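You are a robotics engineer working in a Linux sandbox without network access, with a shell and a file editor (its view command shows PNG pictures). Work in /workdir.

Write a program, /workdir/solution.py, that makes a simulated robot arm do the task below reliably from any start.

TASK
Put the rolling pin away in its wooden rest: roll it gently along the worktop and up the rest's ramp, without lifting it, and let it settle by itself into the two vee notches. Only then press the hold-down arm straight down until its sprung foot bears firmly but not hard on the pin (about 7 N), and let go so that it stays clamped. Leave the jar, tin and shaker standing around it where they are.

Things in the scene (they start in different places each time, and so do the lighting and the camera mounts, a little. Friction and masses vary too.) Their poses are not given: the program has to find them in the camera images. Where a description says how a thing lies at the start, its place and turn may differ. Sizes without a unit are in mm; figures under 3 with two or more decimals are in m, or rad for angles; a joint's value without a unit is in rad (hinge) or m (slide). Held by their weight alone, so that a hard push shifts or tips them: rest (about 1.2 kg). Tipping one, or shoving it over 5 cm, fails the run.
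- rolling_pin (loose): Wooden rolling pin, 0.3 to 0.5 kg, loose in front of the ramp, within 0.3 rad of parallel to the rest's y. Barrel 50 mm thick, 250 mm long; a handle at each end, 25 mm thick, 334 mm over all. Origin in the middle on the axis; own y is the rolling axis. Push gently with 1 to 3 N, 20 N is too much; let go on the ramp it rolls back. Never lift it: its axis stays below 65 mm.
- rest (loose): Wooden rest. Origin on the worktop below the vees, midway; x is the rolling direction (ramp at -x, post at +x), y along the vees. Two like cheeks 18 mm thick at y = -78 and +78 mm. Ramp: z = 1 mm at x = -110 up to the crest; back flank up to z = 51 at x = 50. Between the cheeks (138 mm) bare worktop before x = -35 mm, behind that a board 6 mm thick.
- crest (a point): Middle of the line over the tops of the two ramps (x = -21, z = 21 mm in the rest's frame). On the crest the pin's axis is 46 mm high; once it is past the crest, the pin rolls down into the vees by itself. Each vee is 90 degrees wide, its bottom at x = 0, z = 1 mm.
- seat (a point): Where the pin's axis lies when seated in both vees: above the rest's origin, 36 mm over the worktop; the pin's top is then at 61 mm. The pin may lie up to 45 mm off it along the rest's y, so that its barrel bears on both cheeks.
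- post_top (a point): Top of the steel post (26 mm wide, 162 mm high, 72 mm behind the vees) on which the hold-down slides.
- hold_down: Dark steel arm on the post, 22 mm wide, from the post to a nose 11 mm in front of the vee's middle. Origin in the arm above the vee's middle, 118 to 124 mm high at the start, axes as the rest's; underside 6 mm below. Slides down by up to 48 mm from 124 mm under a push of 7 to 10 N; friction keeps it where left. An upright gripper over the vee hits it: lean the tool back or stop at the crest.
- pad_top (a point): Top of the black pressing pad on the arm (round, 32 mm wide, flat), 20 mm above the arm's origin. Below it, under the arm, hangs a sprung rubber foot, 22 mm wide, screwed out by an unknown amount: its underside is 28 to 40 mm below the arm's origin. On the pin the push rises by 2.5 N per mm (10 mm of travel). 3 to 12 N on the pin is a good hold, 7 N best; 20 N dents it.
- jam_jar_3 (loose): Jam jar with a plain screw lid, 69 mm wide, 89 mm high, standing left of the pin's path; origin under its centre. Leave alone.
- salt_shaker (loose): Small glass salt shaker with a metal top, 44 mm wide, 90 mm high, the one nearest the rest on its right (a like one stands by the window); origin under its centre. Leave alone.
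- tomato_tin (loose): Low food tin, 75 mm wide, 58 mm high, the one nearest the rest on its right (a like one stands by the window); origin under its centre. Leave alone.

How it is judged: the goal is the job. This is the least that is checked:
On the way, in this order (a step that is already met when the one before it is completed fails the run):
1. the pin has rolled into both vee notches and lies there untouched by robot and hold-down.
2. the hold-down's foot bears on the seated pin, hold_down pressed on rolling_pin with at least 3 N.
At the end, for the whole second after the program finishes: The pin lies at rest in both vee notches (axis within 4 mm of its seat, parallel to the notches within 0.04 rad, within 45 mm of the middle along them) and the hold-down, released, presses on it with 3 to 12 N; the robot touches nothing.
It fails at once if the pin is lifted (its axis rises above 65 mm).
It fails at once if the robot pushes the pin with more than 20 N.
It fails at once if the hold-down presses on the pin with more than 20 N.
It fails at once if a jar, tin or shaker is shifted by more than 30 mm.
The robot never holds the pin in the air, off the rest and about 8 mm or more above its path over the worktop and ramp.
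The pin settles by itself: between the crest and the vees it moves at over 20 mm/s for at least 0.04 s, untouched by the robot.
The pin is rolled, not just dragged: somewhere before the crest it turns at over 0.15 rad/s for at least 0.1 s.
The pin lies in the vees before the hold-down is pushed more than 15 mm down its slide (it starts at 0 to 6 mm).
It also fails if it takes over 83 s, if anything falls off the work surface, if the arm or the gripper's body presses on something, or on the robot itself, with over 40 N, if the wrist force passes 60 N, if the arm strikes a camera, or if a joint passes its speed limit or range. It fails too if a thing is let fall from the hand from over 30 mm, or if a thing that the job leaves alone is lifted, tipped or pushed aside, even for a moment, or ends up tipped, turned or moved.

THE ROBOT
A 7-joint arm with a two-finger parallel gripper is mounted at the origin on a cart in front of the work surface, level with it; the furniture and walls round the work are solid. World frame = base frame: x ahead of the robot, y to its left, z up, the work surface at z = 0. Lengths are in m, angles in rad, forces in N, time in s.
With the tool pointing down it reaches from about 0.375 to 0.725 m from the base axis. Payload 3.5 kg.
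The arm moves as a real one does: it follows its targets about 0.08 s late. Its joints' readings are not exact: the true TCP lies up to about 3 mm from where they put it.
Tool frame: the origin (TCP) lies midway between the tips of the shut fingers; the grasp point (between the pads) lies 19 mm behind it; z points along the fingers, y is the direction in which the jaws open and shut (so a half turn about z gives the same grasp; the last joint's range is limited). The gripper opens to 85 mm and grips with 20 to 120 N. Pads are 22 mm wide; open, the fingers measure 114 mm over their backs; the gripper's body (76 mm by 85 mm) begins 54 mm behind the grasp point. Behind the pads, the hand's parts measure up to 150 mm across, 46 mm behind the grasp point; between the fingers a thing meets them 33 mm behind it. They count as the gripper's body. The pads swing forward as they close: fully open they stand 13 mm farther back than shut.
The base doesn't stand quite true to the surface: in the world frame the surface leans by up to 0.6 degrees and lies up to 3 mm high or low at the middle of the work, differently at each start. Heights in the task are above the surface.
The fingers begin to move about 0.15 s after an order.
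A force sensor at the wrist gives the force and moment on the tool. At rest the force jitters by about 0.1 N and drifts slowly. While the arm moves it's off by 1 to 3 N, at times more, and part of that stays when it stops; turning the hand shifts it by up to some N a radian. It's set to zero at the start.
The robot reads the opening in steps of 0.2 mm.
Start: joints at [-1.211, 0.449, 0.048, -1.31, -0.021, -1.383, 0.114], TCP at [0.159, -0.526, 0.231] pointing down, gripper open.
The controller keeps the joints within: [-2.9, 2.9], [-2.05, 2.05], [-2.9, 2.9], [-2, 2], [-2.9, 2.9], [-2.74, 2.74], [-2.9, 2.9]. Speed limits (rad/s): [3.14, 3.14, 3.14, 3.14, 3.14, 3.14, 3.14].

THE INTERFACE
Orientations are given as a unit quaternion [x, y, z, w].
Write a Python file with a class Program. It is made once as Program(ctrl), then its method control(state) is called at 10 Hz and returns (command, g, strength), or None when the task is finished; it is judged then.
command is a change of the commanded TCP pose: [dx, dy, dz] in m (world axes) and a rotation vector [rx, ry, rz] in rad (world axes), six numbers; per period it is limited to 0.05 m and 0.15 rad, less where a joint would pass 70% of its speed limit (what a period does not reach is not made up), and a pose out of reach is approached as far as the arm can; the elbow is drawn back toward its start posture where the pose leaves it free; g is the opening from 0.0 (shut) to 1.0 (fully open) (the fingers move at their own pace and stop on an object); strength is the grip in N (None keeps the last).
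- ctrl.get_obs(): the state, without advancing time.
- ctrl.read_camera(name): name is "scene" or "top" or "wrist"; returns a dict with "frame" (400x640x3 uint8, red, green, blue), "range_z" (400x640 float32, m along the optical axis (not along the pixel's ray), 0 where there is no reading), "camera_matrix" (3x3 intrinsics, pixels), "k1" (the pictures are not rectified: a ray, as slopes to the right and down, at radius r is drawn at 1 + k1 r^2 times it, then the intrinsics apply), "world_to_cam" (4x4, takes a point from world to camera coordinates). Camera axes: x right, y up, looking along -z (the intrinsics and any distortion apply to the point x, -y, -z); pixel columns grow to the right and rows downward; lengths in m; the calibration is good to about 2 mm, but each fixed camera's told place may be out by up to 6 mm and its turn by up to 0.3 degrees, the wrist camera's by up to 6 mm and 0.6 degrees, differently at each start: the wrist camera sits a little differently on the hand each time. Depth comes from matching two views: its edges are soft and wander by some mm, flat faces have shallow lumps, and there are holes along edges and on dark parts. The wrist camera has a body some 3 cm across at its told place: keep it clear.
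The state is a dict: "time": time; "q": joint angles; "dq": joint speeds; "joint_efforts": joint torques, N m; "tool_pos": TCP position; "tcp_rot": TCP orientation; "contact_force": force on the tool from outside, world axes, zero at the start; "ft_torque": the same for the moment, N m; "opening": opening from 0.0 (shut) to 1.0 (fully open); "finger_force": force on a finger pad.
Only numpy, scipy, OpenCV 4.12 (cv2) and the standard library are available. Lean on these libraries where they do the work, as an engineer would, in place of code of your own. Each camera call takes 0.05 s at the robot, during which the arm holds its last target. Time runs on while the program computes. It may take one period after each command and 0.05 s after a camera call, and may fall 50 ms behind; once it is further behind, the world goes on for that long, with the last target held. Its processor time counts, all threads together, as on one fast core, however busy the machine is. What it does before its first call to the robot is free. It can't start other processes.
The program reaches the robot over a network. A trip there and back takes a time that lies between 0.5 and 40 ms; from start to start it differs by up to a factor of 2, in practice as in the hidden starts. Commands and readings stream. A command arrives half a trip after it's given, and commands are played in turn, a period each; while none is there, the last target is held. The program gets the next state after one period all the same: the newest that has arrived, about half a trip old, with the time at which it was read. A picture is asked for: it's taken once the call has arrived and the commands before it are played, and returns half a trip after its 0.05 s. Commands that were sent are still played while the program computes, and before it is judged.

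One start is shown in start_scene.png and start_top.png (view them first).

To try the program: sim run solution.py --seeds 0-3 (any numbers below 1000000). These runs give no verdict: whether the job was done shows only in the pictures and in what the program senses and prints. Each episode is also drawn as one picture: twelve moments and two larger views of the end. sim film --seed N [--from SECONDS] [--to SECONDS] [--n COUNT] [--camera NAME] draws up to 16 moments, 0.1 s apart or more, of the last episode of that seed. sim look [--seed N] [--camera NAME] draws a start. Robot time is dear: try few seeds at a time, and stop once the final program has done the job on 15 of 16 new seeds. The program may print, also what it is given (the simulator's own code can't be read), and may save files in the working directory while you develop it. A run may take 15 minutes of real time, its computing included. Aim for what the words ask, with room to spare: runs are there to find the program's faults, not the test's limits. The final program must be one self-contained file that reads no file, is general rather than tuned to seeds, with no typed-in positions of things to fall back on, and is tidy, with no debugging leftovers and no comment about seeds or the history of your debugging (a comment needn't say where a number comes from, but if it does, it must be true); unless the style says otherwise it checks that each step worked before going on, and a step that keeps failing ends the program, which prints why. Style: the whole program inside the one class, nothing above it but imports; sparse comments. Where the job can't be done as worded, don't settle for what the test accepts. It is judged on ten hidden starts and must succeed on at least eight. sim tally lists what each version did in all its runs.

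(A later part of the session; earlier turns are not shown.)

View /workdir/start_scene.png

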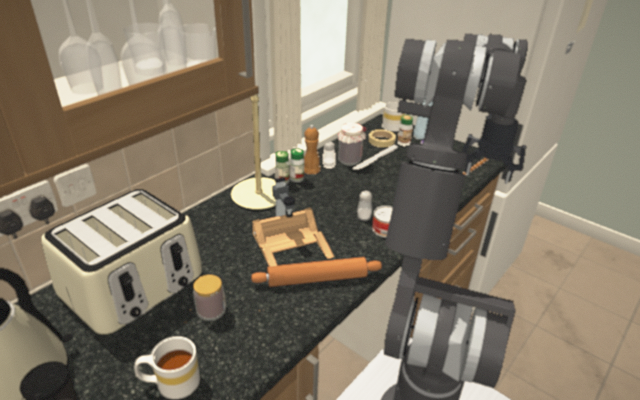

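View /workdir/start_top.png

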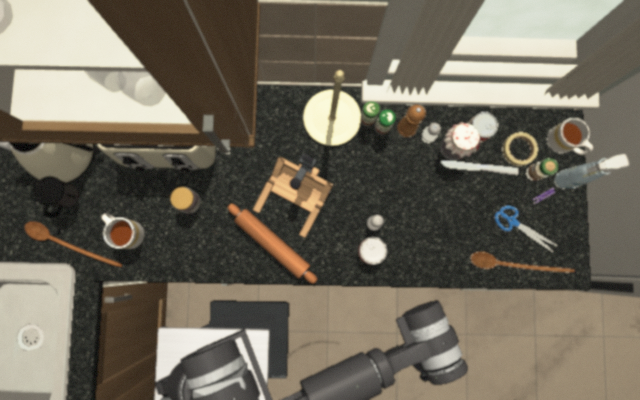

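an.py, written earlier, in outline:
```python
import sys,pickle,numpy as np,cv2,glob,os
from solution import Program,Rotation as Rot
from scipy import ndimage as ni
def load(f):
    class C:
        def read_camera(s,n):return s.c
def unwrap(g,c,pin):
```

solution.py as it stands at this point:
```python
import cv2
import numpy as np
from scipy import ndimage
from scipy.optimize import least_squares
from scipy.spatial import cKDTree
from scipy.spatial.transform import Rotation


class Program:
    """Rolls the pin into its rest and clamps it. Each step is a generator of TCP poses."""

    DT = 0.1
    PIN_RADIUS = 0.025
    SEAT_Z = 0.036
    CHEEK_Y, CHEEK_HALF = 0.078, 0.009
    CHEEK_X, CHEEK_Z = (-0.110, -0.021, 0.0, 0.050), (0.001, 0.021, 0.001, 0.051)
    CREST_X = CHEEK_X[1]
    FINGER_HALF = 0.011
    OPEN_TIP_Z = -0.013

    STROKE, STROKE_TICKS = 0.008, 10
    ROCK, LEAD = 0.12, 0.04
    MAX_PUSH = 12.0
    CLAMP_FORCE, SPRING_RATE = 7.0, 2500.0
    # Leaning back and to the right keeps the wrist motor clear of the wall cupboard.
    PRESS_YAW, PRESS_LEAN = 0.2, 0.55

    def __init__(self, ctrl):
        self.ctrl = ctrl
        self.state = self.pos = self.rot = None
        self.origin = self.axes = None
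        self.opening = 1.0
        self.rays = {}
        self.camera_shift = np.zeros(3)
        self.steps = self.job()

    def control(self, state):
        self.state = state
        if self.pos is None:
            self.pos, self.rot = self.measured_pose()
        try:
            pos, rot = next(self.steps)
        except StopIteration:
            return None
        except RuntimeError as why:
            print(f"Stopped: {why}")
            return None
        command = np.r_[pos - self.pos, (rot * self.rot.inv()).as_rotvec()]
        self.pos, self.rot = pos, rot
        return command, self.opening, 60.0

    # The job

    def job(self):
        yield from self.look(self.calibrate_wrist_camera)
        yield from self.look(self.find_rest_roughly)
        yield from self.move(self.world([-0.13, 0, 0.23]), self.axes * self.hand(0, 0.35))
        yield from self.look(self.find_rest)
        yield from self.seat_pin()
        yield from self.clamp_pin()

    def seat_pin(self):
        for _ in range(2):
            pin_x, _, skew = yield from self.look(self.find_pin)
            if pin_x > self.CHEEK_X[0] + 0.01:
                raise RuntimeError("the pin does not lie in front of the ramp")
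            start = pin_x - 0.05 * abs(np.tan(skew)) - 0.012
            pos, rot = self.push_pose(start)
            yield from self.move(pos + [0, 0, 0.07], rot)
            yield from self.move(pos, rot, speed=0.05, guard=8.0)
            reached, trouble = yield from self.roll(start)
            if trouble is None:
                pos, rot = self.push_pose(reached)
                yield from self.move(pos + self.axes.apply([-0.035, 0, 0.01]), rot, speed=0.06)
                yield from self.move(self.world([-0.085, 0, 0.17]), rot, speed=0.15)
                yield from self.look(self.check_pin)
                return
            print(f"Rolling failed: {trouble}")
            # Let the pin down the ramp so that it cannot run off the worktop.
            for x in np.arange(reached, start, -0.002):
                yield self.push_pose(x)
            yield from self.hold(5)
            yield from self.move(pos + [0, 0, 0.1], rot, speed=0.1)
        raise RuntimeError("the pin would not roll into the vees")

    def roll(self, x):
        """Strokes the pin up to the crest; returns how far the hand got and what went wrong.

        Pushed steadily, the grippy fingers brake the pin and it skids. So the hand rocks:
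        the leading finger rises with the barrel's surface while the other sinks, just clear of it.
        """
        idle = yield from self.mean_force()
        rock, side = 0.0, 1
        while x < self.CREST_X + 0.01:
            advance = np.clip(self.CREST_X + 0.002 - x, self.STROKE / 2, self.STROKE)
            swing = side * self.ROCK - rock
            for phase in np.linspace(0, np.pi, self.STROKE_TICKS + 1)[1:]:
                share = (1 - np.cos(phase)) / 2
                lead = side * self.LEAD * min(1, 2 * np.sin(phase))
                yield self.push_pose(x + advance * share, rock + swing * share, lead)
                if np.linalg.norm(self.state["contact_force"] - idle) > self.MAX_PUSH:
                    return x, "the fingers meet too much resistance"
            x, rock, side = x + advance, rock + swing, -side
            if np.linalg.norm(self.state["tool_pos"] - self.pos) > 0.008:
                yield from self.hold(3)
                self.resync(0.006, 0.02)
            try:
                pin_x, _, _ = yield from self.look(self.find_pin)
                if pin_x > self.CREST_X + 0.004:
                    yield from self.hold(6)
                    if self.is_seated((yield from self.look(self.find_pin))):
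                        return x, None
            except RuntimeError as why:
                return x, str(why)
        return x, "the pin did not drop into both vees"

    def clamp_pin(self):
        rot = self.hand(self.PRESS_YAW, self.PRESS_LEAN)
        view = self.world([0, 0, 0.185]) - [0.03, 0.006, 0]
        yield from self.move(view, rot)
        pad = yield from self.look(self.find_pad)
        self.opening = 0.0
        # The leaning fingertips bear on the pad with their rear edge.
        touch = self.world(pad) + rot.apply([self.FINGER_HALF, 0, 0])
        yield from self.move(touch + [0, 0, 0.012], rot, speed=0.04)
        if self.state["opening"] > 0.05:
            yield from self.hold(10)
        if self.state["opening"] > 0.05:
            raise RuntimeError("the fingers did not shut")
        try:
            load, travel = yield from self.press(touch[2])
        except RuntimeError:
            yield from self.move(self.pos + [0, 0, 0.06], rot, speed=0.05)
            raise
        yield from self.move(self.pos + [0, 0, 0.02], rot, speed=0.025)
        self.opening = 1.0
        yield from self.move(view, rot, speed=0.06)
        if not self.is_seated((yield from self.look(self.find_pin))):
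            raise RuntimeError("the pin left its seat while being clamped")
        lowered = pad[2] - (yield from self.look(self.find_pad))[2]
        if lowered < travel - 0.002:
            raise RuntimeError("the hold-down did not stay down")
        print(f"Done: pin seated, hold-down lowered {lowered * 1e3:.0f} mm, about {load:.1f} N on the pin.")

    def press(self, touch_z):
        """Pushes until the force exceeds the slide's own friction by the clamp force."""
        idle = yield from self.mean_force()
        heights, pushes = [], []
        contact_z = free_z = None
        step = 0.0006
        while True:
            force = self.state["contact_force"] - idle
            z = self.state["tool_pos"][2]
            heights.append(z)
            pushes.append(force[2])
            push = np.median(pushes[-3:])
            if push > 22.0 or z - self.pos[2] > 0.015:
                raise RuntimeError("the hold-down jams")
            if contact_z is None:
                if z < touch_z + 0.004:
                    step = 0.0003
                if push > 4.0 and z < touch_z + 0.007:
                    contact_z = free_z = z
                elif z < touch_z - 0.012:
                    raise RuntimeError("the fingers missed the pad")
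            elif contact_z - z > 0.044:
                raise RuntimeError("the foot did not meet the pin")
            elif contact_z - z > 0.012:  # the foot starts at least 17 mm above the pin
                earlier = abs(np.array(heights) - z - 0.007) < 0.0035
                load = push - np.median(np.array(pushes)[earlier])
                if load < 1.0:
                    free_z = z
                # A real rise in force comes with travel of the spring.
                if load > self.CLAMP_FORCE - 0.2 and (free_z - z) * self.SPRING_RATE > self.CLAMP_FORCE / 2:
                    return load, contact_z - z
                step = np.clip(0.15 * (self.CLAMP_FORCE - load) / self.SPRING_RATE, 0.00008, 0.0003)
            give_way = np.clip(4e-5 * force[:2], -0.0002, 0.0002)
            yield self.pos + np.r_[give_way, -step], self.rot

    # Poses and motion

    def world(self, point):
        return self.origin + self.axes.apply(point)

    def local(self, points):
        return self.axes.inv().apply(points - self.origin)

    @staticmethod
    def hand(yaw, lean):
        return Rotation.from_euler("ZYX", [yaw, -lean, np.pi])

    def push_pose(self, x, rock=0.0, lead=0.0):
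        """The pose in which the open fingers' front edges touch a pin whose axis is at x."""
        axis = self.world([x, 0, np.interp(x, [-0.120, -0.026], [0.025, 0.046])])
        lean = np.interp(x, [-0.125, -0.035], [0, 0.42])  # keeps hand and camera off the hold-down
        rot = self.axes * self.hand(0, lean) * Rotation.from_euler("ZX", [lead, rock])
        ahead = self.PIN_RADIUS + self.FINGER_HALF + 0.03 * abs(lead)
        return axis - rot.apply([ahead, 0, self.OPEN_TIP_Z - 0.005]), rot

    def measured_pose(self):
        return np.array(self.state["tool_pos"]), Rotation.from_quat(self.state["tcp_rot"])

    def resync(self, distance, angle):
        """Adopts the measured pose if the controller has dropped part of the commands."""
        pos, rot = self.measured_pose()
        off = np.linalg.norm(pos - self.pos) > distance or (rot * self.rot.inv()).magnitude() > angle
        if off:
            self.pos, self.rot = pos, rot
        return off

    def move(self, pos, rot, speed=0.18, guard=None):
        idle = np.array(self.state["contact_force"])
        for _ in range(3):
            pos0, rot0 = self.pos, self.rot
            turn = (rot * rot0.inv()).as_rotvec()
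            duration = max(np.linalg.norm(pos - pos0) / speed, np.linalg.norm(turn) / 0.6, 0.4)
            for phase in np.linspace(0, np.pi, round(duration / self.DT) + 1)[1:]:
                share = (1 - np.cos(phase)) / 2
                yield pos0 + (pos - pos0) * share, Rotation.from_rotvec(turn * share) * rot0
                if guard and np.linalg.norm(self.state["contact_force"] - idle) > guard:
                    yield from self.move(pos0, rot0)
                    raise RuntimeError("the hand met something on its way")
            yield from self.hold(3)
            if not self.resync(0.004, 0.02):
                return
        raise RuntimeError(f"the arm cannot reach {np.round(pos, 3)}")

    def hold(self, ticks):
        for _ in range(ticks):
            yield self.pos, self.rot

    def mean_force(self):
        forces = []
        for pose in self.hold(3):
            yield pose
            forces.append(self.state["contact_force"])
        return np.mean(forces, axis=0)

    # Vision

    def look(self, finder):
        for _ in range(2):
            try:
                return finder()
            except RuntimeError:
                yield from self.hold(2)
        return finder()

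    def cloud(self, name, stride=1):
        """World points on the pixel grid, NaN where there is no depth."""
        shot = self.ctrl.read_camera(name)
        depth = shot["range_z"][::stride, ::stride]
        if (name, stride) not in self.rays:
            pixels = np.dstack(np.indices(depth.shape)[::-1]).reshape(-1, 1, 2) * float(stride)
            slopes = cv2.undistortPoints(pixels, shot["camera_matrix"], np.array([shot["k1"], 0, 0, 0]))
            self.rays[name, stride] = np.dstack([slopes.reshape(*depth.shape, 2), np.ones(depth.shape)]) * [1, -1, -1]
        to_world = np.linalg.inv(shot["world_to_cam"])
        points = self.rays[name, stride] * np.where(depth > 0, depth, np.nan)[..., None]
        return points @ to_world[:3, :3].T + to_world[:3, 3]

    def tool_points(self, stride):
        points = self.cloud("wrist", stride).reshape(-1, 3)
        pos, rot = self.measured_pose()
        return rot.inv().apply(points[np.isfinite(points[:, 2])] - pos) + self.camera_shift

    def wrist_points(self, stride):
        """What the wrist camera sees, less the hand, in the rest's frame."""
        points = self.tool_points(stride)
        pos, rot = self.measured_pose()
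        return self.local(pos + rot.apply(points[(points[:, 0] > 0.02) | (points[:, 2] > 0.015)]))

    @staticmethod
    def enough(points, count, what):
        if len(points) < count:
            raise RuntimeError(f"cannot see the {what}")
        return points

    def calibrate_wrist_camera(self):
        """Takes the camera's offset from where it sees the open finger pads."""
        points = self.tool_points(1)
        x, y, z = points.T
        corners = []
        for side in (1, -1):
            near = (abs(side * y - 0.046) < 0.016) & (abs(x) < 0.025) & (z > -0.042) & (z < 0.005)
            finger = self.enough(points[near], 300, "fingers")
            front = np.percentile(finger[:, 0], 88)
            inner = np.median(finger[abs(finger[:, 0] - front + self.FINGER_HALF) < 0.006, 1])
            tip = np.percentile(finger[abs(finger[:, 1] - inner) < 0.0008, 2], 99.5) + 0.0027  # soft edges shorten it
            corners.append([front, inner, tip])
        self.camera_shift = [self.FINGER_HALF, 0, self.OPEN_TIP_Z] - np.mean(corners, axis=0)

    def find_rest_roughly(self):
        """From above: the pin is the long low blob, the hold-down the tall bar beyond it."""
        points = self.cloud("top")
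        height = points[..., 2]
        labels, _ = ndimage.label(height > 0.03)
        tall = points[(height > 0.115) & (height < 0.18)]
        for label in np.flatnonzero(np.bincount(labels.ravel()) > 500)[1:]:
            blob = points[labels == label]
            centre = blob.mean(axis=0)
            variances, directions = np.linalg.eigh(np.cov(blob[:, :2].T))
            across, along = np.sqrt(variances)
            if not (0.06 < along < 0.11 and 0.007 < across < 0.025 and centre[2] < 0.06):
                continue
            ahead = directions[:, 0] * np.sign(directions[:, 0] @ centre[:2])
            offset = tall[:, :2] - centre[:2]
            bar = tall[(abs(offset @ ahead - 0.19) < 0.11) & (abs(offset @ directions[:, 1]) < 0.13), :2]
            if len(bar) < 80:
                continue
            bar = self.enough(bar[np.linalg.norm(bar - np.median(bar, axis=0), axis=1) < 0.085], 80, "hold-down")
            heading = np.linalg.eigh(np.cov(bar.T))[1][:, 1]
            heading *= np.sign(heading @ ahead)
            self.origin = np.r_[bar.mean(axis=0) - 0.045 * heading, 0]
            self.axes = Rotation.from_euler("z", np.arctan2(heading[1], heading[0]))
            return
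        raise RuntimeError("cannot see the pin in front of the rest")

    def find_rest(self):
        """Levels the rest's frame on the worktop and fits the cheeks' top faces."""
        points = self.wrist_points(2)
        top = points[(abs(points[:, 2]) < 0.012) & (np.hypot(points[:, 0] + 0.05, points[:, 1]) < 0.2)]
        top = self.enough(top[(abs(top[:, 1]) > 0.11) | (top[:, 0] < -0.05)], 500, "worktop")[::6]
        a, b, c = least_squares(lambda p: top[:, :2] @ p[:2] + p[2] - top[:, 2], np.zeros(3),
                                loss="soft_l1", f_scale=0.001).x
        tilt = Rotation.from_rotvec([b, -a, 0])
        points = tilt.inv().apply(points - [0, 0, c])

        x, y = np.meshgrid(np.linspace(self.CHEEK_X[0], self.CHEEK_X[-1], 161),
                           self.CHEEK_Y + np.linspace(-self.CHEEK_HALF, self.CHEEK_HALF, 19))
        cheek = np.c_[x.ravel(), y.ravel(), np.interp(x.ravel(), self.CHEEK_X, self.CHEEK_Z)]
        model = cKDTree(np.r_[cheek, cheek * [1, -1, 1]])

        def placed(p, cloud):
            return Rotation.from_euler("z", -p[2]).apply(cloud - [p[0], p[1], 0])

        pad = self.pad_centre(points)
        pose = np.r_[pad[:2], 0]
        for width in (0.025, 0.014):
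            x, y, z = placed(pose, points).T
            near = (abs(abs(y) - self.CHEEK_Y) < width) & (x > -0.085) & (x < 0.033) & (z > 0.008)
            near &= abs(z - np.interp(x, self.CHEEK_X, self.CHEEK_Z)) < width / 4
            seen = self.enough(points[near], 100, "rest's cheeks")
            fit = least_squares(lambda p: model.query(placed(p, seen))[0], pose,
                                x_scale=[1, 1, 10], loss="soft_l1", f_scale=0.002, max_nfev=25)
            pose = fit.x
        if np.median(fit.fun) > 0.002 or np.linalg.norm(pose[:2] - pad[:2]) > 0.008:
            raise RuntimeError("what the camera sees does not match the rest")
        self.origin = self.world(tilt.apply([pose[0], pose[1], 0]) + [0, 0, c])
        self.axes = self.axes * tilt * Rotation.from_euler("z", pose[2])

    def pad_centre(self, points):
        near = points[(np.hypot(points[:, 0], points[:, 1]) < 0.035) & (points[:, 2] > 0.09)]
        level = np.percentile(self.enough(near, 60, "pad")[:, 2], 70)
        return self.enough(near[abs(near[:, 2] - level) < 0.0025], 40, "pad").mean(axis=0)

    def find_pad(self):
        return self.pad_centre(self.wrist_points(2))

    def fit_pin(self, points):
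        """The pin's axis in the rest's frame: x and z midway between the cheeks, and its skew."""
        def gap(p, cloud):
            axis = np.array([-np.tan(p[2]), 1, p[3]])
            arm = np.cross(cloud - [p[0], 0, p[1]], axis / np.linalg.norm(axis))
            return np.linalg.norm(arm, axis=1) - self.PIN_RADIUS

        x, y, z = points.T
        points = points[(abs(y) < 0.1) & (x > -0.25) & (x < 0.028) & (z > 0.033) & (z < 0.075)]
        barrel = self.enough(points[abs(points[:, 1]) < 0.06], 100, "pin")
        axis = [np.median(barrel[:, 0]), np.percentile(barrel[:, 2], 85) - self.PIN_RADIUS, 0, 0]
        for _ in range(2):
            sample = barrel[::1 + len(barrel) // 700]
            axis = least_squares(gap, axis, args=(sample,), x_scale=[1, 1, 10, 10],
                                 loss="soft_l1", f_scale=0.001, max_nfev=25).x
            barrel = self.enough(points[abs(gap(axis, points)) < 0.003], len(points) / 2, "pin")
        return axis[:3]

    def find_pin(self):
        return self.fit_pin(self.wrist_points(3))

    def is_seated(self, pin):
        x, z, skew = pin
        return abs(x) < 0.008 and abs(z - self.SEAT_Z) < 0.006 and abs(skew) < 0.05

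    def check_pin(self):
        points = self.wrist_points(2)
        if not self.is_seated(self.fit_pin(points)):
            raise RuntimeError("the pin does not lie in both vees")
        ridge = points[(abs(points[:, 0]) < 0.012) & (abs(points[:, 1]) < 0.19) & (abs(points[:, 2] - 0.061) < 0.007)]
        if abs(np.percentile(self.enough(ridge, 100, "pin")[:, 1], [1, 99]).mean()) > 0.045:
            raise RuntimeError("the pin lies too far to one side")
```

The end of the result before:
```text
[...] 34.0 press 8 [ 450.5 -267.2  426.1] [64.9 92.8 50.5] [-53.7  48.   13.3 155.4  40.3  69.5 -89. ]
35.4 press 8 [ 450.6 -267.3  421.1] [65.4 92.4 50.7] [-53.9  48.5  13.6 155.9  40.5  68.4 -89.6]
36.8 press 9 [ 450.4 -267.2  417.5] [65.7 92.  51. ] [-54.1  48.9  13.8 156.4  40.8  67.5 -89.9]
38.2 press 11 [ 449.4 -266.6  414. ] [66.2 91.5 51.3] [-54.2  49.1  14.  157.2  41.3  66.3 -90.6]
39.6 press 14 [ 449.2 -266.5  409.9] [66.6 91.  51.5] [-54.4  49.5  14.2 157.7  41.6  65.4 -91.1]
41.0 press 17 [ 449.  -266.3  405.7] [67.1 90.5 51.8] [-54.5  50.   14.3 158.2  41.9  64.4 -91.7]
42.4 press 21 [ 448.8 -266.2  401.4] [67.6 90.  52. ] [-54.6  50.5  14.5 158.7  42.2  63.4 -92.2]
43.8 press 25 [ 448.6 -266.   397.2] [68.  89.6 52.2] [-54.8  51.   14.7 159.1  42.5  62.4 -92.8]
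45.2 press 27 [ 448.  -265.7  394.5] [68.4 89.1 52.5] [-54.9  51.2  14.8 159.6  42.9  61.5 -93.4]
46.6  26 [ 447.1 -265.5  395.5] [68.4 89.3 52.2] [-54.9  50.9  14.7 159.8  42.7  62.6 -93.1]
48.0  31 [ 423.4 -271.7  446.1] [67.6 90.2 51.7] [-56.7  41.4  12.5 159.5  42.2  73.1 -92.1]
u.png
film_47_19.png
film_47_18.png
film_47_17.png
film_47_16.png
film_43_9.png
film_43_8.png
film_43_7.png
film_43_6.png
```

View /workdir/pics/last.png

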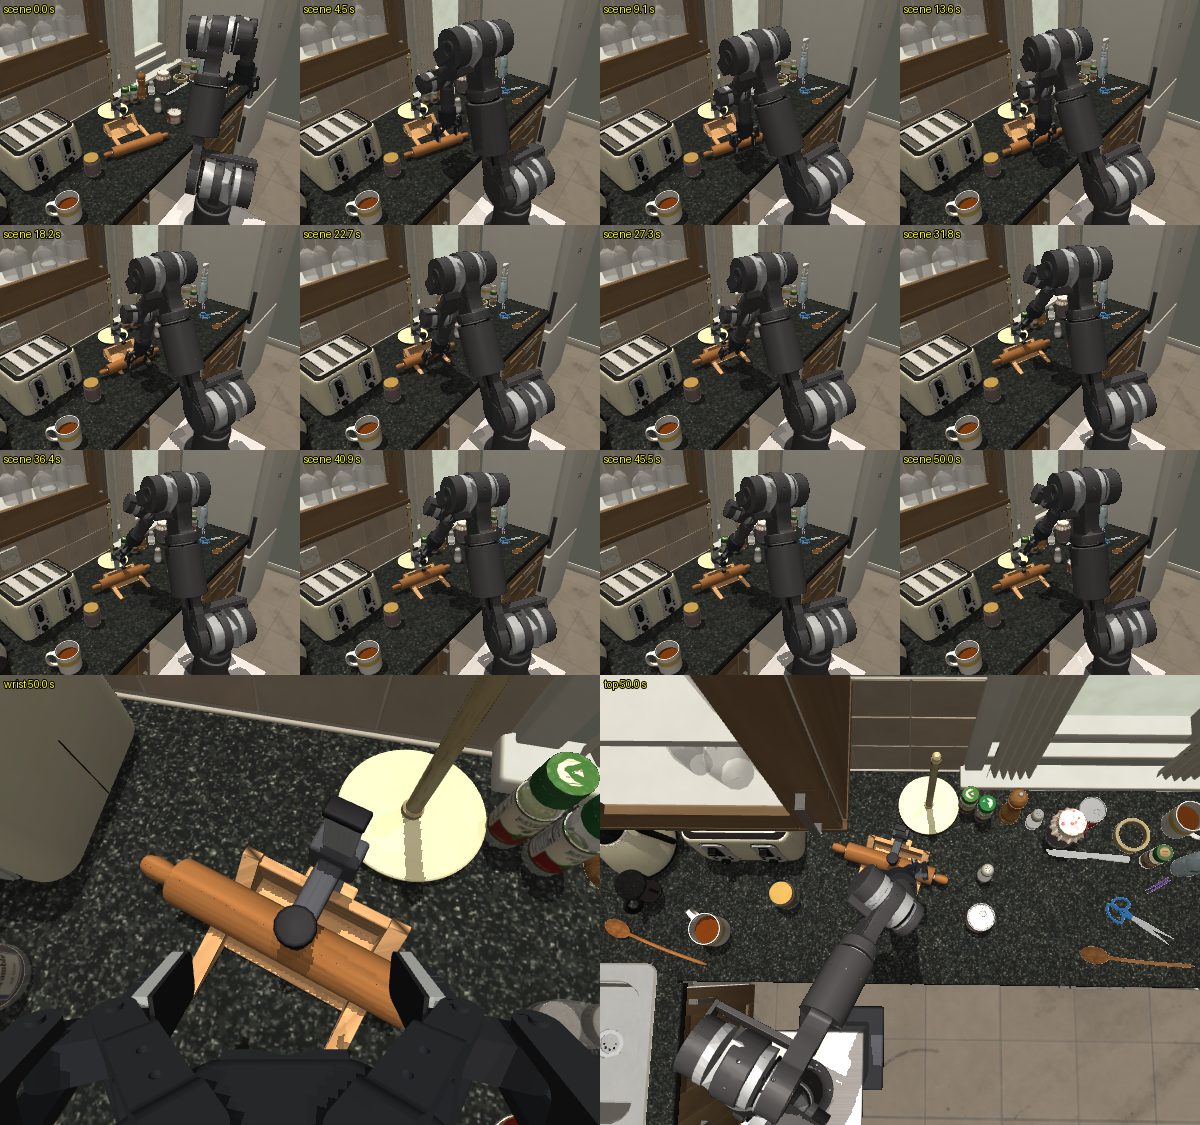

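```bash
cd /workdir; python3 - <<'E'
from an import *
from scipy.optimize import least_squares
def fk(q):
    C=[];R=Rot.identity()
    for a,v in zip('zyzyzyz',q):R=R*Rot.from_euler(a,v);C.append(R)
    return np.array([0,0,.248])+C[1].apply([0,.071,.416])+C[3].apply([0,-.068,.37])+C[5].apply([0,-.057,.321]),R*Rot.from_euler('z',np.pi),C
for yaw,lean in [(.2,.55),(-.2,.55),(.6,.55),(.9,.55),(-.2,.7),(.2,.7),(.5,.7),(.5,.62)]:
    out=[]
    for o in [(.607,-.235),(.62,-.2),(.57,-.18),(.5,-.28)]:
        R=Program.hand(yaw,lean);p=np.r_[o,.155]+R.apply([.011,0,0])
        def e(q):
            a,b,_=fk(q);return np.r_[a-p,(b*R.inv()).as_rotvec(),.01*(q[2]-.12)]
        q=least_squares(e,[-.5,.47,.12,1.5,.4,.7,-.8]).x;C=fk(q)[2];w=p-R.apply([0,0,.321])
        d=np.array([[.545,-.162,.43]-(w+C[4].apply([.05*np.cos(a),y,.05*np.sin(a)])) for y in (0,.06,.124) for a in np.arange(0,6.3,.1)])
        out+=[np.linalg.norm(np.maximum(d,0),axis=1).min()*1e3]
    print(yaw,lean,np.array(out),q*100)
E
```

```text
0.2 0.55 [  6.7   0.   25.8 117.1] [ -73.    34.8   12.   171.7   52.7   76.  -115.3]
-0.2 0.55 [ 8.5  8.4 60.4 89.9] [-60.2  26.6  12.  187.4  26.1  48.8 -49.4]
0.6 0.55 [ 46.4   8.1  18.7 141.3] [ -78.5   46.8   12.   152.8   55.   105.  -153.8]
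0.9 0.55 [ 76.8  39.8  29.3 152.6] [ -78.5   56.9   12.   136.6   51.2  126.  -175.6]
-0.2 0.7 [ 39.1  51.2 105.5 121.8] [-65.9  23.4  12.  195.9  61.8  34.3 -87.3]
0.2 0.7 [ 44.3  13.7  54.3 160.9] [ -82.2   34.    12.   178.3   80.2   72.6 -145.5]
0.5 0.7 [ 78.9  40.4  60.1 183.6] [ -86.8   44.9   12.   161.8   75.6   98.8 -166.8]
0.5 0.62 [ 55.2  17.2  36.4 157.8] [ -82.    43.9   12.   159.8   65.    97.8 -155.4]
```

```bash
cd /workdir; python3 - <<'E'
def rep(a,b):
    global s
    assert s.count(a)==1,a;s=s.replace(a,b)
s=open('solution.py').read()
rep("""    # Leaning back and to the right keeps the wrist motor clear of the wall cupboard.
    PRESS_YAW, PRESS_LEAN = 0.2, 0.55
""","")
rep("        rot = self.hand(self.PRESS_YAW, self.PRESS_LEAN)\n","""        # The farther out the rest, the more the hand leans back to keep the wrist off the wall cupboard.
        rot = self.hand(-0.2, np.interp(self.origin[0], [0.54, 0.62], [0.55, 0.78]))
""")
rep("[0.03, 0.006, 0]","[0.03, 0, 0]")
open('solution.py','w').write(s)
E
rm -f data/r_*; cat solution.py dbg_tail.py > dbg.py; sim run dbg.py --seeds 8-9 | grep -v drawn; sim run dbg.py --seeds 23-25| grep -v drawn; python3 an.py data/r_*
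```

```text
seed 8: ran (52.73 s)
  peaks (forces smoothed over 0.04 s; joint_speed as a share of its limit): {'wrist_N': 16.4, 'joint_speed': 0.27}
  printed:
    pad [  4.7   2.3 138.4]
    pin [-161.7   24.7 -108.4] ends [-94.5 114.7]
    roll end 27.7 (np.float64(-0.01914553871685802), None)
    pin [ 0.1 35.8  2.1] ends [-117.2  123.6]
    pad [ -0.9   0.7 138.5]
    press (np.float64(6.8989879107510035), np.float64(0.028127384849127676))
    pin [-1.3 35.8  0.5] ends [-117.8  124.8]
    pad [ -2.    1.7 110.6]
    Done: pin seated, hold-down lowered 28 mm, about 6.9 N on the pin.
    r_518_351
seed 9: ran (51.1 s)
  peaks (forces smoothed over 0.04 s; joint_speed as a share of its limit): {'wrist_N': 16.11, 'joint_speed': 0.37}
  printed:
    pad [ -2.3  -5.1 139.6]
    pin [-151.7   24.7 -128. ] ends [-85.8 134.9]
    roll end 27.2 (np.float64(-0.019000000000000003), None)
    pin [-0.1 36.   0.2] ends [-112.4  129.8]
    pad [ -2.2  -1.3 139. ]
    press (np.float64(6.966761247953203), np.float64(0.022605110700536335))
    pin [-0.9 35.4  0.8] ends [-84.5 130.6]
    pad [ -2.5  -1.1 116.6]
    Done: pin seated, hold-down lowered 22 mm, about 7.0 N on the pin.
    r_607_235
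2 run
seed 23: ran (54.16 s)
  peaks (forces smoothed over 0.04 s; joint_speed as a share of its limit): {'wrist_N': 15.97, 'joint_speed': 0.58}
  printed:
    pad [  1.1   2.2 139.7]
    pin [-168.1   24.6 -111. ] ends [-94.5 101.5]
    roll end 30.2 (np.float64(-0.015000000000000003), None)
    pin [ 0.5 36.2  2.8] ends [-138.1  102.8]
    pad [ -0.4   0.  140.3]
    press (np.float64(6.918683893563234), np.float64(0.023712897350370576))
    pin [ 0.6 36.4  3.2] ends [-90.6 103.6]
    pad [ -0.6  -0.6 116.8]
    Done: pin seated, hold-down lowered 23 mm, about 6.9 N on the pin.
    r_543_356
seed 24: ran (50.03 s, 0.07 s of it while the program computed)
  peaks (forces smoothed over 0.04 s; joint_speed as a share of its limit): {'wrist_N': 15.95, 'joint_speed': 0.43}
  printed:
    pad [ 12.2  -0.2 140.5]
    pin [-149.7   24.6   45.5] ends [-136.5  106.8]
    roll end 25.4 (np.float64(-0.020011394586999118), None)
    pin [ 0.2 35.9  4.1] ends [-129.8  112.4]
    pad [ -1.2  -0.3 140.4]
    press (np.float64(6.822003680532806), np.float64(0.027592900983963137))
    pin [-0.5 35.7  4.2] ends [-130.5  112.9]
    pad [ -1.9  -0.1 112.9]
    Done: pin seated, hold-down lowered 27 mm, about 6.8 N on the pin.
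    r_516_362
seed 25: ran (53.95 s, 0.05 s of it while the program computed)
  peaks (forces smoothed over 0.04 s; joint_speed as a share of its limit): {'wrist_N': 16.15, 'joint_speed': 0.51}
  printed:
    pad [  8.1   4.  143.7]
    pin [-148.3   24.7 -224.1] ends [-83.6 129.8]
    roll end 26.7 (np.float64(-0.019689271721213805), None)
    pin [ 0.1 35.7 -0.5] ends [-114.3  127.6]
    pad [ -0.   -1.5 143.4]
    press (np.float64(6.88538939271538), np.float64(0.03563105842038364))
    pin [-0.7 35.5 -3. ] ends [-83.  127.5]
    pad [ -1.5  -1.6 107.9]
    Done: pin seated, hold-down lowered 35 mm, about 6.9 N on the pin.
    r_553_339
3 run
data/r_516_362.pkl rolled/advanced: flat 28/31 ramp 64/83 skew0 41 Fmax 2.7 cpu 0.17 q4 -1.95
    cupboard 112 cam-pad 46 tip z 15 lowcorr 1
    press side max 4.5 slide 9.2 end 15.8 spring mm 2.9
data/r_518_351.pkl rolled/advanced: flat 14/19 ramp 63/84 skew0 -108 Fmax 2.3 cpu 0.14 q4 -1.98
    cupboard 106 cam-pad 38 tip z 13 lowcorr 0
    press side max 4.7 slide 9.4 end 16.3 spring mm 3.2
data/r_543_356.pkl rolled/advanced: flat -1/7 ramp 68/88 skew0 -111 Fmax 3.5 cpu 0.15 q4 -1.97
    cupboard 77 cam-pad 35 tip z 14 lowcorr 1
    press side max 5.6 slide 9.3 end 16.1 spring mm 3.0
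data/r_553_339.pkl rolled/advanced: flat 20/25 ramp 72/91 skew0 -226 Fmax 3.2 cpu 0.15 q4 -1.93
    cupboard 76 cam-pad 36 tip z 12 lowcorr 0
    press side max 5.2 slide 9.5 end 16.2 spring mm 3.0
data/r_607_235.pkl rolled/advanced: flat 14/24 ramp 72/92 skew0 -126 Fmax 3.4 cpu 0.15 q4 -1.93
    cupboard 38 cam-pad 37 tip z 13 lowcorr 0
    press side max 6.9 slide 9.1 end 16.0 spring mm 2.8
```

```bash
cd /workdir; python3 - <<'E'
def rep(a,b):
    global s
    assert s.count(a)==1,a;s=s.replace(a,b)
s=open('solution.py').read()
rep("""touch_z + 0.004:
                    step = 0.0003""","""touch_z + 0.003:
                    step = 0.00015""")
rep("""            give_way =""","""            elif contact_z - z > 0.001:
                step = 0.0003
            give_way =""")
open('solution.py','w').write(s)
E
sim run solution.py --seeds 100-107 | grep -v -e drawn -e printed; sed -n 1,185p solution.py
```

```text
seed 100: ran (56.31 s)
  peaks (forces smoothed over 0.04 s; joint_speed as a share of its limit): {'wrist_N': 16.26, 'joint_speed': 0.53}
    Done: pin seated, hold-down lowered 34 mm, about 7.0 N on the pin.
seed 101: ran (54.03 s)
  peaks (forces smoothed over 0.04 s; joint_speed as a share of its limit): {'wrist_N': 15.96, 'joint_speed': 0.49}
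    Done: pin seated, hold-down lowered 25 mm, about 6.9 N on the pin.
seed 102: ran (55.81 s)
  peaks (forces smoothed over 0.04 s; joint_speed as a share of its limit): {'wrist_N': 16.34, 'joint_speed': 0.59}
    Done: pin seated, hold-down lowered 28 mm, about 6.9 N on the pin.
seed 103: ran (58.4 s)
  peaks (forces smoothed over 0.04 s; joint_speed as a share of its limit): {'wrist_N': 16.25, 'joint_speed': 0.25}
    Done: pin seated, hold-down lowered 31 mm, about 6.8 N on the pin.
seed 104: ran (54.87 s)
  peaks (forces smoothed over 0.04 s; joint_speed as a share of its limit): {'wrist_N': 16.01, 'joint_speed': 0.59}
    Done: pin seated, hold-down lowered 27 mm, about 7.1 N on the pin.
seed 105: ran (56.71 s)
  peaks (forces smoothed over 0.04 s; joint_speed as a share of its limit): {'wrist_N': 16.33, 'joint_speed': 0.49}
    Done: pin seated, hold-down lowered 33 mm, about 6.8 N on the pin.
seed 106: ran (60.98 s)
  peaks (forces smoothed over 0.04 s; joint_speed as a share of its limit): {'wrist_N': 16.34, 'joint_speed': 0.57}
    Done: pin seated, hold-down lowered 30 mm, about 7.0 N on the pin.
seed 107: ran (56.79 s)
  peaks (forces smoothed over 0.04 s; joint_speed as a share of its limit): {'wrist_N': 16.48, 'joint_speed': 0.28}
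    Done: pin seated, hold-down lowered 34 mm, about 7.0 N on the pin.
8 run
import cv2
import numpy as np
from scipy import ndimage
from scipy.optimize import least_squares
from scipy.spatial import cKDTree
from scipy.spatial.transform import Rotation


class Program:
    """Rolls the pin into its rest and clamps it. Each step is a generator of TCP poses."""

    DT = 0.1
    PIN_RADIUS = 0.025
    SEAT_Z = 0.036
    CHEEK_Y, CHEEK_HALF = 0.078, 0.009
    CHEEK_X, CHEEK_Z = (-0.110, -0.021, 0.0, 0.050), (0.001, 0.021, 0.001, 0.051)
    CREST_X = CHEEK_X[1]
    FINGER_HALF = 0.011
    OPEN_TIP_Z = -0.013

    STROKE, STROKE_TICKS = 0.008, 10
    ROCK, LEAD = 0.12, 0.04
    MAX_PUSH = 12.0
    CLAMP_FORCE, SPRING_RATE = 7.0, 2500.0

    def __init__(self, ctrl):
        self.ctrl = ctrl
        self.state = self.pos = self.rot = None
        self.origin = self.axes = None
        self.opening = 1.0
        self.rays = {}
        self.camera_shift = np.zeros(3)
        self.steps = self.job()

    def control(self, state):
        self.state = state
        if self.pos is None:
            self.pos, self.rot = self.measured_pose()
        try:
            pos, rot = next(self.steps)
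        except StopIteration:
            return None
        except RuntimeError as why:
            print(f"Stopped: {why}")
            return None
        command = np.r_[pos - self.pos, (rot * self.rot.inv()).as_rotvec()]
        self.pos, self.rot = pos, rot
        return command, self.opening, 60.0

    # The job

    def job(self):
        yield from self.look(self.calibrate_wrist_camera)
        yield from self.look(self.find_rest_roughly)
        yield from self.move(self.world([-0.13, 0, 0.23]), self.axes * self.hand(0, 0.35))
        yield from self.look(self.find_rest)
        yield from self.seat_pin()
        yield from self.clamp_pin()

    def seat_pin(self):
        for _ in range(2):
            pin_x, _, skew = yield from self.look(self.find_pin)
            if pin_x > self.CHEEK_X[0] + 0.01:
                raise RuntimeError("the pin does not lie in front of the ramp")
            start = pin_x - 0.05 * abs(np.tan(skew)) - 0.012
            pos, rot = self.push_pose(start)
            yield from self.move(pos + [0, 0, 0.07], rot)
            yield from self.move(pos, rot, speed=0.05, guard=8.0)
            reached, trouble = yield from self.roll(start)
            if trouble is None:
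                pos, rot = self.push_pose(reached)
                yield from self.move(pos + self.axes.apply([-0.035, 0, 0.01]), rot, speed=0.06)
                yield from self.move(self.world([-0.085, 0, 0.17]), rot, speed=0.15)
                yield from self.look(self.check_pin)
                return
            print(f"Rolling failed: {trouble}")
            # Let the pin down the ramp so that it cannot run off the worktop.
            for x in np.arange(reached, start, -0.002):
                yield self.push_pose(x)
            yield from self.hold(5)
            yield from self.move(pos + [0, 0, 0.1], rot, speed=0.1)
        raise RuntimeError("the pin would not roll into the vees")

    def roll(self, x):
        """Strokes the pin up to the crest; returns how far the hand got and what went wrong.

        Pushed steadily, the grippy fingers brake the pin and it skids. So the hand rocks:
        the leading finger rises with the barrel's surface while the other sinks, just clear of it.
        """
        idle = yield from self.mean_force()
        rock, side = 0.0, 1
        while x < self.CREST_X + 0.01:
            advance = np.clip(self.CREST_X + 0.002 - x, self.STROKE / 2, self.STROKE)
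            swing = side * self.ROCK - rock
            for phase in np.linspace(0, np.pi, self.STROKE_TICKS + 1)[1:]:
                share = (1 - np.cos(phase)) / 2
                lead = side * self.LEAD * min(1, 2 * np.sin(phase))
                yield self.push_pose(x + advance * share, rock + swing * share, lead)
                if np.linalg.norm(self.state["contact_force"] - idle) > self.MAX_PUSH:
                    return x, "the fingers meet too much resistance"
            x, rock, side = x + advance, rock + swing, -side
            if np.linalg.norm(self.state["tool_pos"] - self.pos) > 0.008:
                yield from self.hold(3)
                self.resync(0.006, 0.02)
            try:
                pin_x, _, _ = yield from self.look(self.find_pin)
                if pin_x > self.CREST_X + 0.004:
                    yield from self.hold(6)
                    if self.is_seated((yield from self.look(self.find_pin))):
                        return x, None
            except RuntimeError as why:
                return x, str(why)
        return x, "the pin did not drop into both vees"

    def clamp_pin(self):
        # The farther out the rest, the more the hand leans back to keep the wrist off the wall cupboard.
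        rot = self.hand(-0.2, np.interp(self.origin[0], [0.54, 0.62], [0.55, 0.78]))
        view = self.world([0, 0, 0.185]) - [0.03, 0, 0]
        yield from self.move(view, rot)
        pad = yield from self.look(self.find_pad)
        self.opening = 0.0
        # The leaning fingertips bear on the pad with their rear edge.
        touch = self.world(pad) + rot.apply([self.FINGER_HALF, 0, 0])
        yield from self.move(touch + [0, 0, 0.012], rot, speed=0.04)
        if self.state["opening"] > 0.05:
            yield from self.hold(10)
        if self.state["opening"] > 0.05:
            raise RuntimeError("the fingers did not shut")
        try:
            load, travel = yield from self.press(touch[2])
        except RuntimeError:
            yield from self.move(self.pos + [0, 0, 0.06], rot, speed=0.05)
            raise
        yield from self.move(self.pos + [0, 0, 0.02], rot, speed=0.025)
        self.opening = 1.0
        yield from self.move(view, rot, speed=0.06)
        if not self.is_seated((yield from self.look(self.find_pin))):
            raise RuntimeError("the pin left its seat while being clamped")
        lowered = pad[2] - (yield from self.look(self.find_pad))[2]
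        if lowered < travel - 0.002:
            raise RuntimeError("the hold-down did not stay down")
        print(f"Done: pin seated, hold-down lowered {lowered * 1e3:.0f} mm, about {load:.1f} N on the pin.")

    def press(self, touch_z):
        """Pushes until the force exceeds the slide's own friction by the clamp force."""
        idle = yield from self.mean_force()
        heights, pushes = [], []
        contact_z = free_z = None
        step = 0.0006
        while True:
            force = self.state["contact_force"] - idle
            z = self.state["tool_pos"][2]
            heights.append(z)
            pushes.append(force[2])
            push = np.median(pushes[-3:])
            if push > 22.0 or z - self.pos[2] > 0.015:
                raise RuntimeError("the hold-down jams")
            if contact_z is None:
                if z < touch_z + 0.003:
                    step = 0.00015
                if push > 4.0 and z < touch_z + 0.007:
                    contact_z = free_z = z
                elif z < touch_z - 0.012:
                    raise RuntimeError("the fingers missed the pad")
            elif contact_z - z > 0.044:
                raise RuntimeError("the foot did not meet the pin")
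            elif contact_z - z > 0.012:  # the foot starts at least 17 mm above the pin
                earlier = abs(np.array(heights) - z - 0.007) < 0.0035
                load = push - np.median(np.array(pushes)[earlier])
                if load < 1.0:
                    free_z = z
                # A real rise in force comes with travel of the spring.
                if load > self.CLAMP_FORCE - 0.2 and (free_z - z) * self.SPRING_RATE > self.CLAMP_FORCE / 2:
                    return load, contact_z - z
                step = np.clip(0.15 * (self.CLAMP_FORCE - load) / self.SPRING_RATE, 0.00008, 0.0003)
            elif contact_z - z > 0.001:
                step = 0.0003
            give_way = np.clip(4e-5 * force[:2], -0.0002, 0.0002)
            yield self.pos + np.r_[give_way, -step], self.rot

    # Poses and motion

    def world(self, point):
        return self.origin + self.axes.apply(point)
```

```bash
cd /workdir; sim run solution.py --seeds 108-115 | grep -v -e drawn -e printed; sim tally; python3 - <<'E'
import cv2,glob,numpy as np
I=[cv2.resize(cv2.imread(glob.glob(f'pics/film_*_{s}.png')[0])[675:],None,fx=.55,fy=.55,interpolation=cv2.INTER_AREA) for s in range(100,116) if glob.glob(f'pics/film_*_{s}.png')]
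print(len(I));I+=[I[0]*0]*(-len(I)%3)
cv2.imwrite('pics/ends.png',np.vstack([np.hstack(I[i:i+3]) for i in range(0,len(I),3)]))
E
sim film --seed 115 --from 24 --to 31.5 --n 16 --camera wrist
```

```text
seed 108: ran (59.73 s)
  peaks (forces smoothed over 0.04 s; joint_speed as a share of its limit): {'wrist_N': 16.13, 'joint_speed': 0.57}
    Done: pin seated, hold-down lowered 35 mm, about 6.8 N on the pin.
seed 109: ran (57.65 s)
  peaks (forces smoothed over 0.04 s; joint_speed as a share of its limit): {'wrist_N': 15.97, 'joint_speed': 0.55}
    Done: pin seated, hold-down lowered 32 mm, about 6.8 N on the pin.
seed 110: ran (57.48 s)
  peaks (forces smoothed over 0.04 s; joint_speed as a share of its limit): {'wrist_N': 16.02, 'joint_speed': 0.5}
    Done: pin seated, hold-down lowered 26 mm, about 6.9 N on the pin.
seed 111: ran (58.34 s)
  peaks (forces smoothed over 0.04 s; joint_speed as a share of its limit): {'wrist_N': 16.27, 'joint_speed': 0.35}
    Done: pin seated, hold-down lowered 32 mm, about 6.9 N on the pin.
seed 112: ran (56.09 s)
  peaks (forces smoothed over 0.04 s; joint_speed as a share of its limit): {'wrist_N': 16.49, 'joint_speed': 0.58}
    Done: pin seated, hold-down lowered 31 mm, about 7.0 N on the pin.
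seed 113: ran (53.98 s)
  peaks (forces smoothed over 0.04 s; joint_speed as a share of its limit): {'wrist_N': 15.96, 'joint_speed': 0.48}
    Done: pin seated, hold-down lowered 23 mm, about 6.9 N on the pin.
seed 114: ran (57.05 s)
  peaks (forces smoothed over 0.04 s; joint_speed as a share of its limit): {'wrist_N': 16.24, 'joint_speed': 0.41}
    Done: pin seated, hold-down lowered 26 mm, about 6.9 N on the pin.
seed 115: ran (58.45 s)
  peaks (forces smoothed over 0.04 s; joint_speed as a share of its limit): {'wrist_N': 16.01, 'joint_speed': 0.26}
    Done: pin seated, hold-down lowered 36 mm, about 6.9 N on the pin.
8 run
versions 1-1: 6 runs
version 2, ex.py: 1 runs, on seeds 1; peak wrist force 12 N, highest fall 0 mm, largest shift of a thing to be left alone 3 mm
version 3, ex.py: 1 runs, on seeds 1; peak wrist force 3 N, highest fall 1 mm, largest shift of a thing to be left alone 3 mm
version 4, grab.py: 20 runs, on seeds 6-25; peak wrist force 0 N, highest fall 0 mm, largest shift of a thing to be left alone 2 mm
version 5, dbg.py: 2 runs, on seeds 0-1; peak wrist force 19 N, highest fall 1 mm, largest shift of a thing to be left alone 3 mm
version 6, dbg.py: 2 runs, on seeds 0-1; peak wrist force 16 N, highest fall 1 mm, largest shift of a thing to be left alone 3 mm
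version 7, dbg.py: 2 runs, on seeds 1-2; peak wrist force 16 N, highest fall 2 mm, largest shift of a thing to be left alone 3 mm
version 8, A.py: 1 runs, on seeds 2; peak wrist force 4 N, highest fall 2 mm, largest shift of a thing to be left alone 3 mm
version 9, B.py: 2 runs, on seeds 1-2; peak wrist force 5 N, highest fall 2 mm, largest shift of a thing to be left alone 3 mm
version 10, B.py: 2 runs, on seeds 1-2; peak wrist force 3 N, highest fall 1 mm, largest shift of a thing to be left alone 3 mm
version 11, dbg.py: 8 runs, on seeds 6-9,16-19; peak wrist force 16 N, highest fall 2 mm, largest shift of a thing to be left alone 3 mm
version 12, dbg.py: 5 runs, on seeds 8-9,23-25; peak wrist force 16 N, highest fall 1 mm, largest shift of a thing to be left alone 3 mm
version 13, solution.py as it stands: 16 runs, on seeds 100-115; peak wrist force 16 N, highest fall 2 mm, largest shift of a thing to be left alone 3 mm
16
picture: /workdir/pics/part_0_115.png
```

View /workdir/pics/ends.png

View /workdir/pics/part_0_115.png

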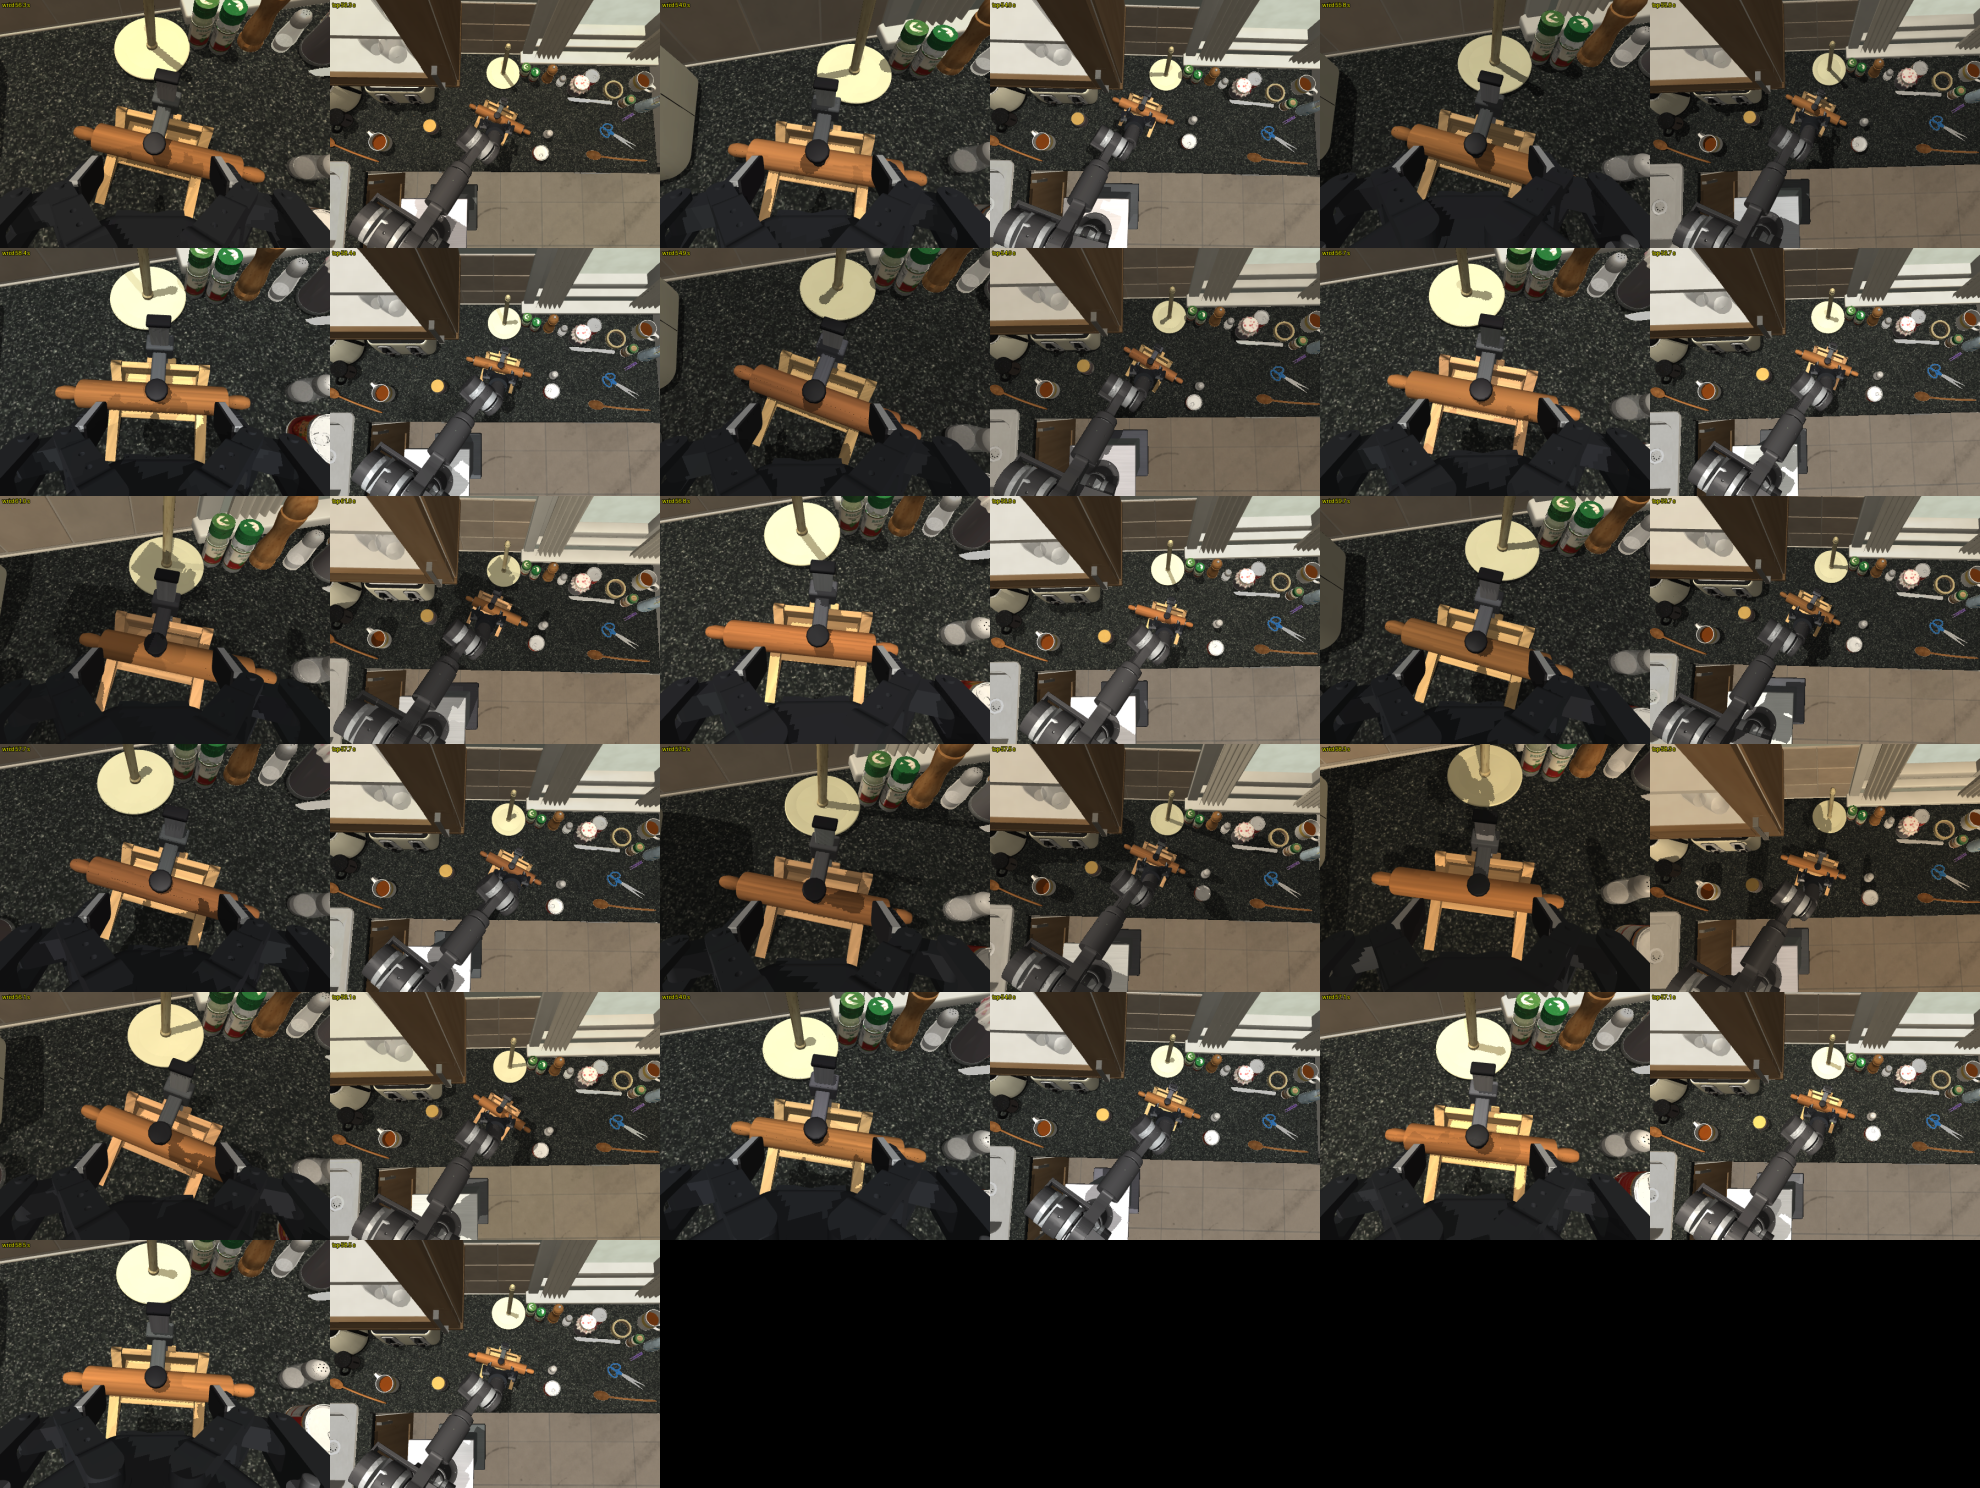

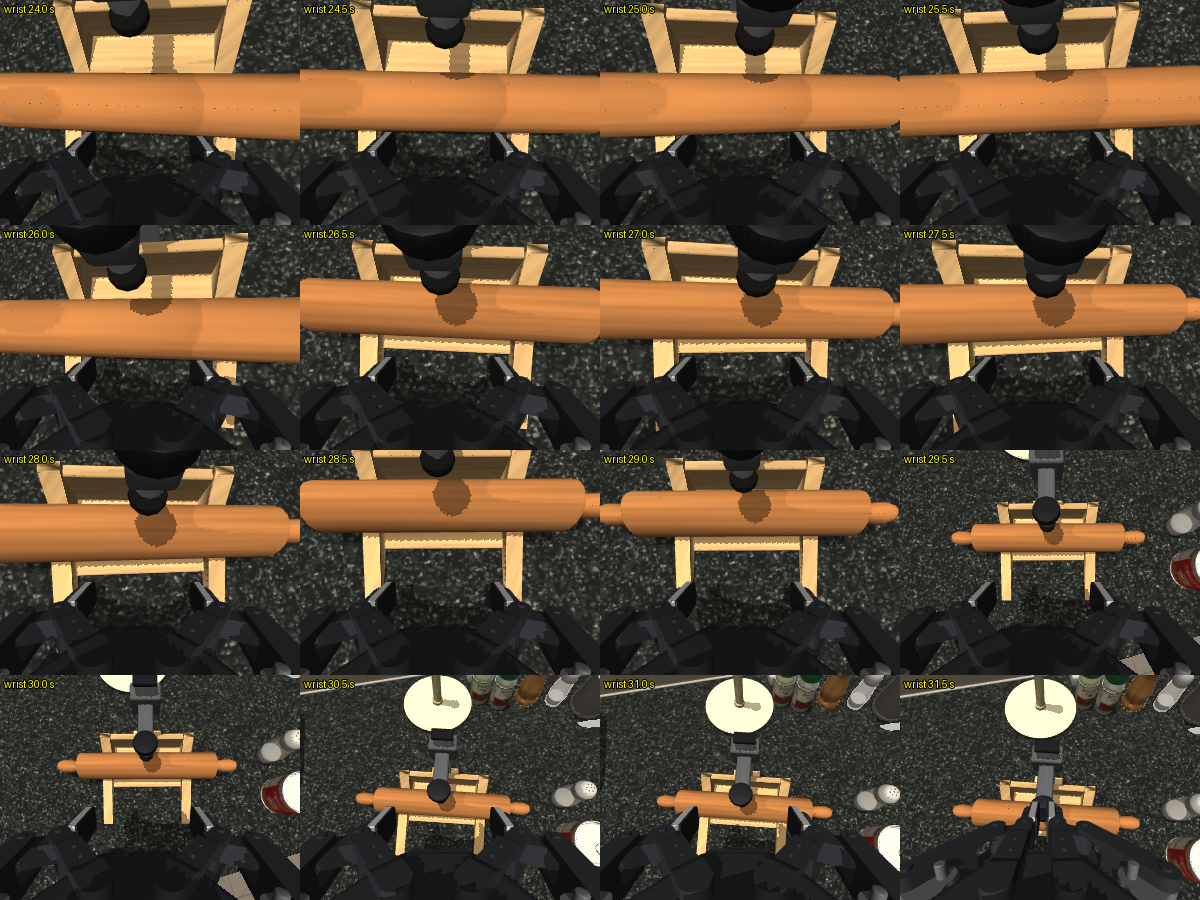

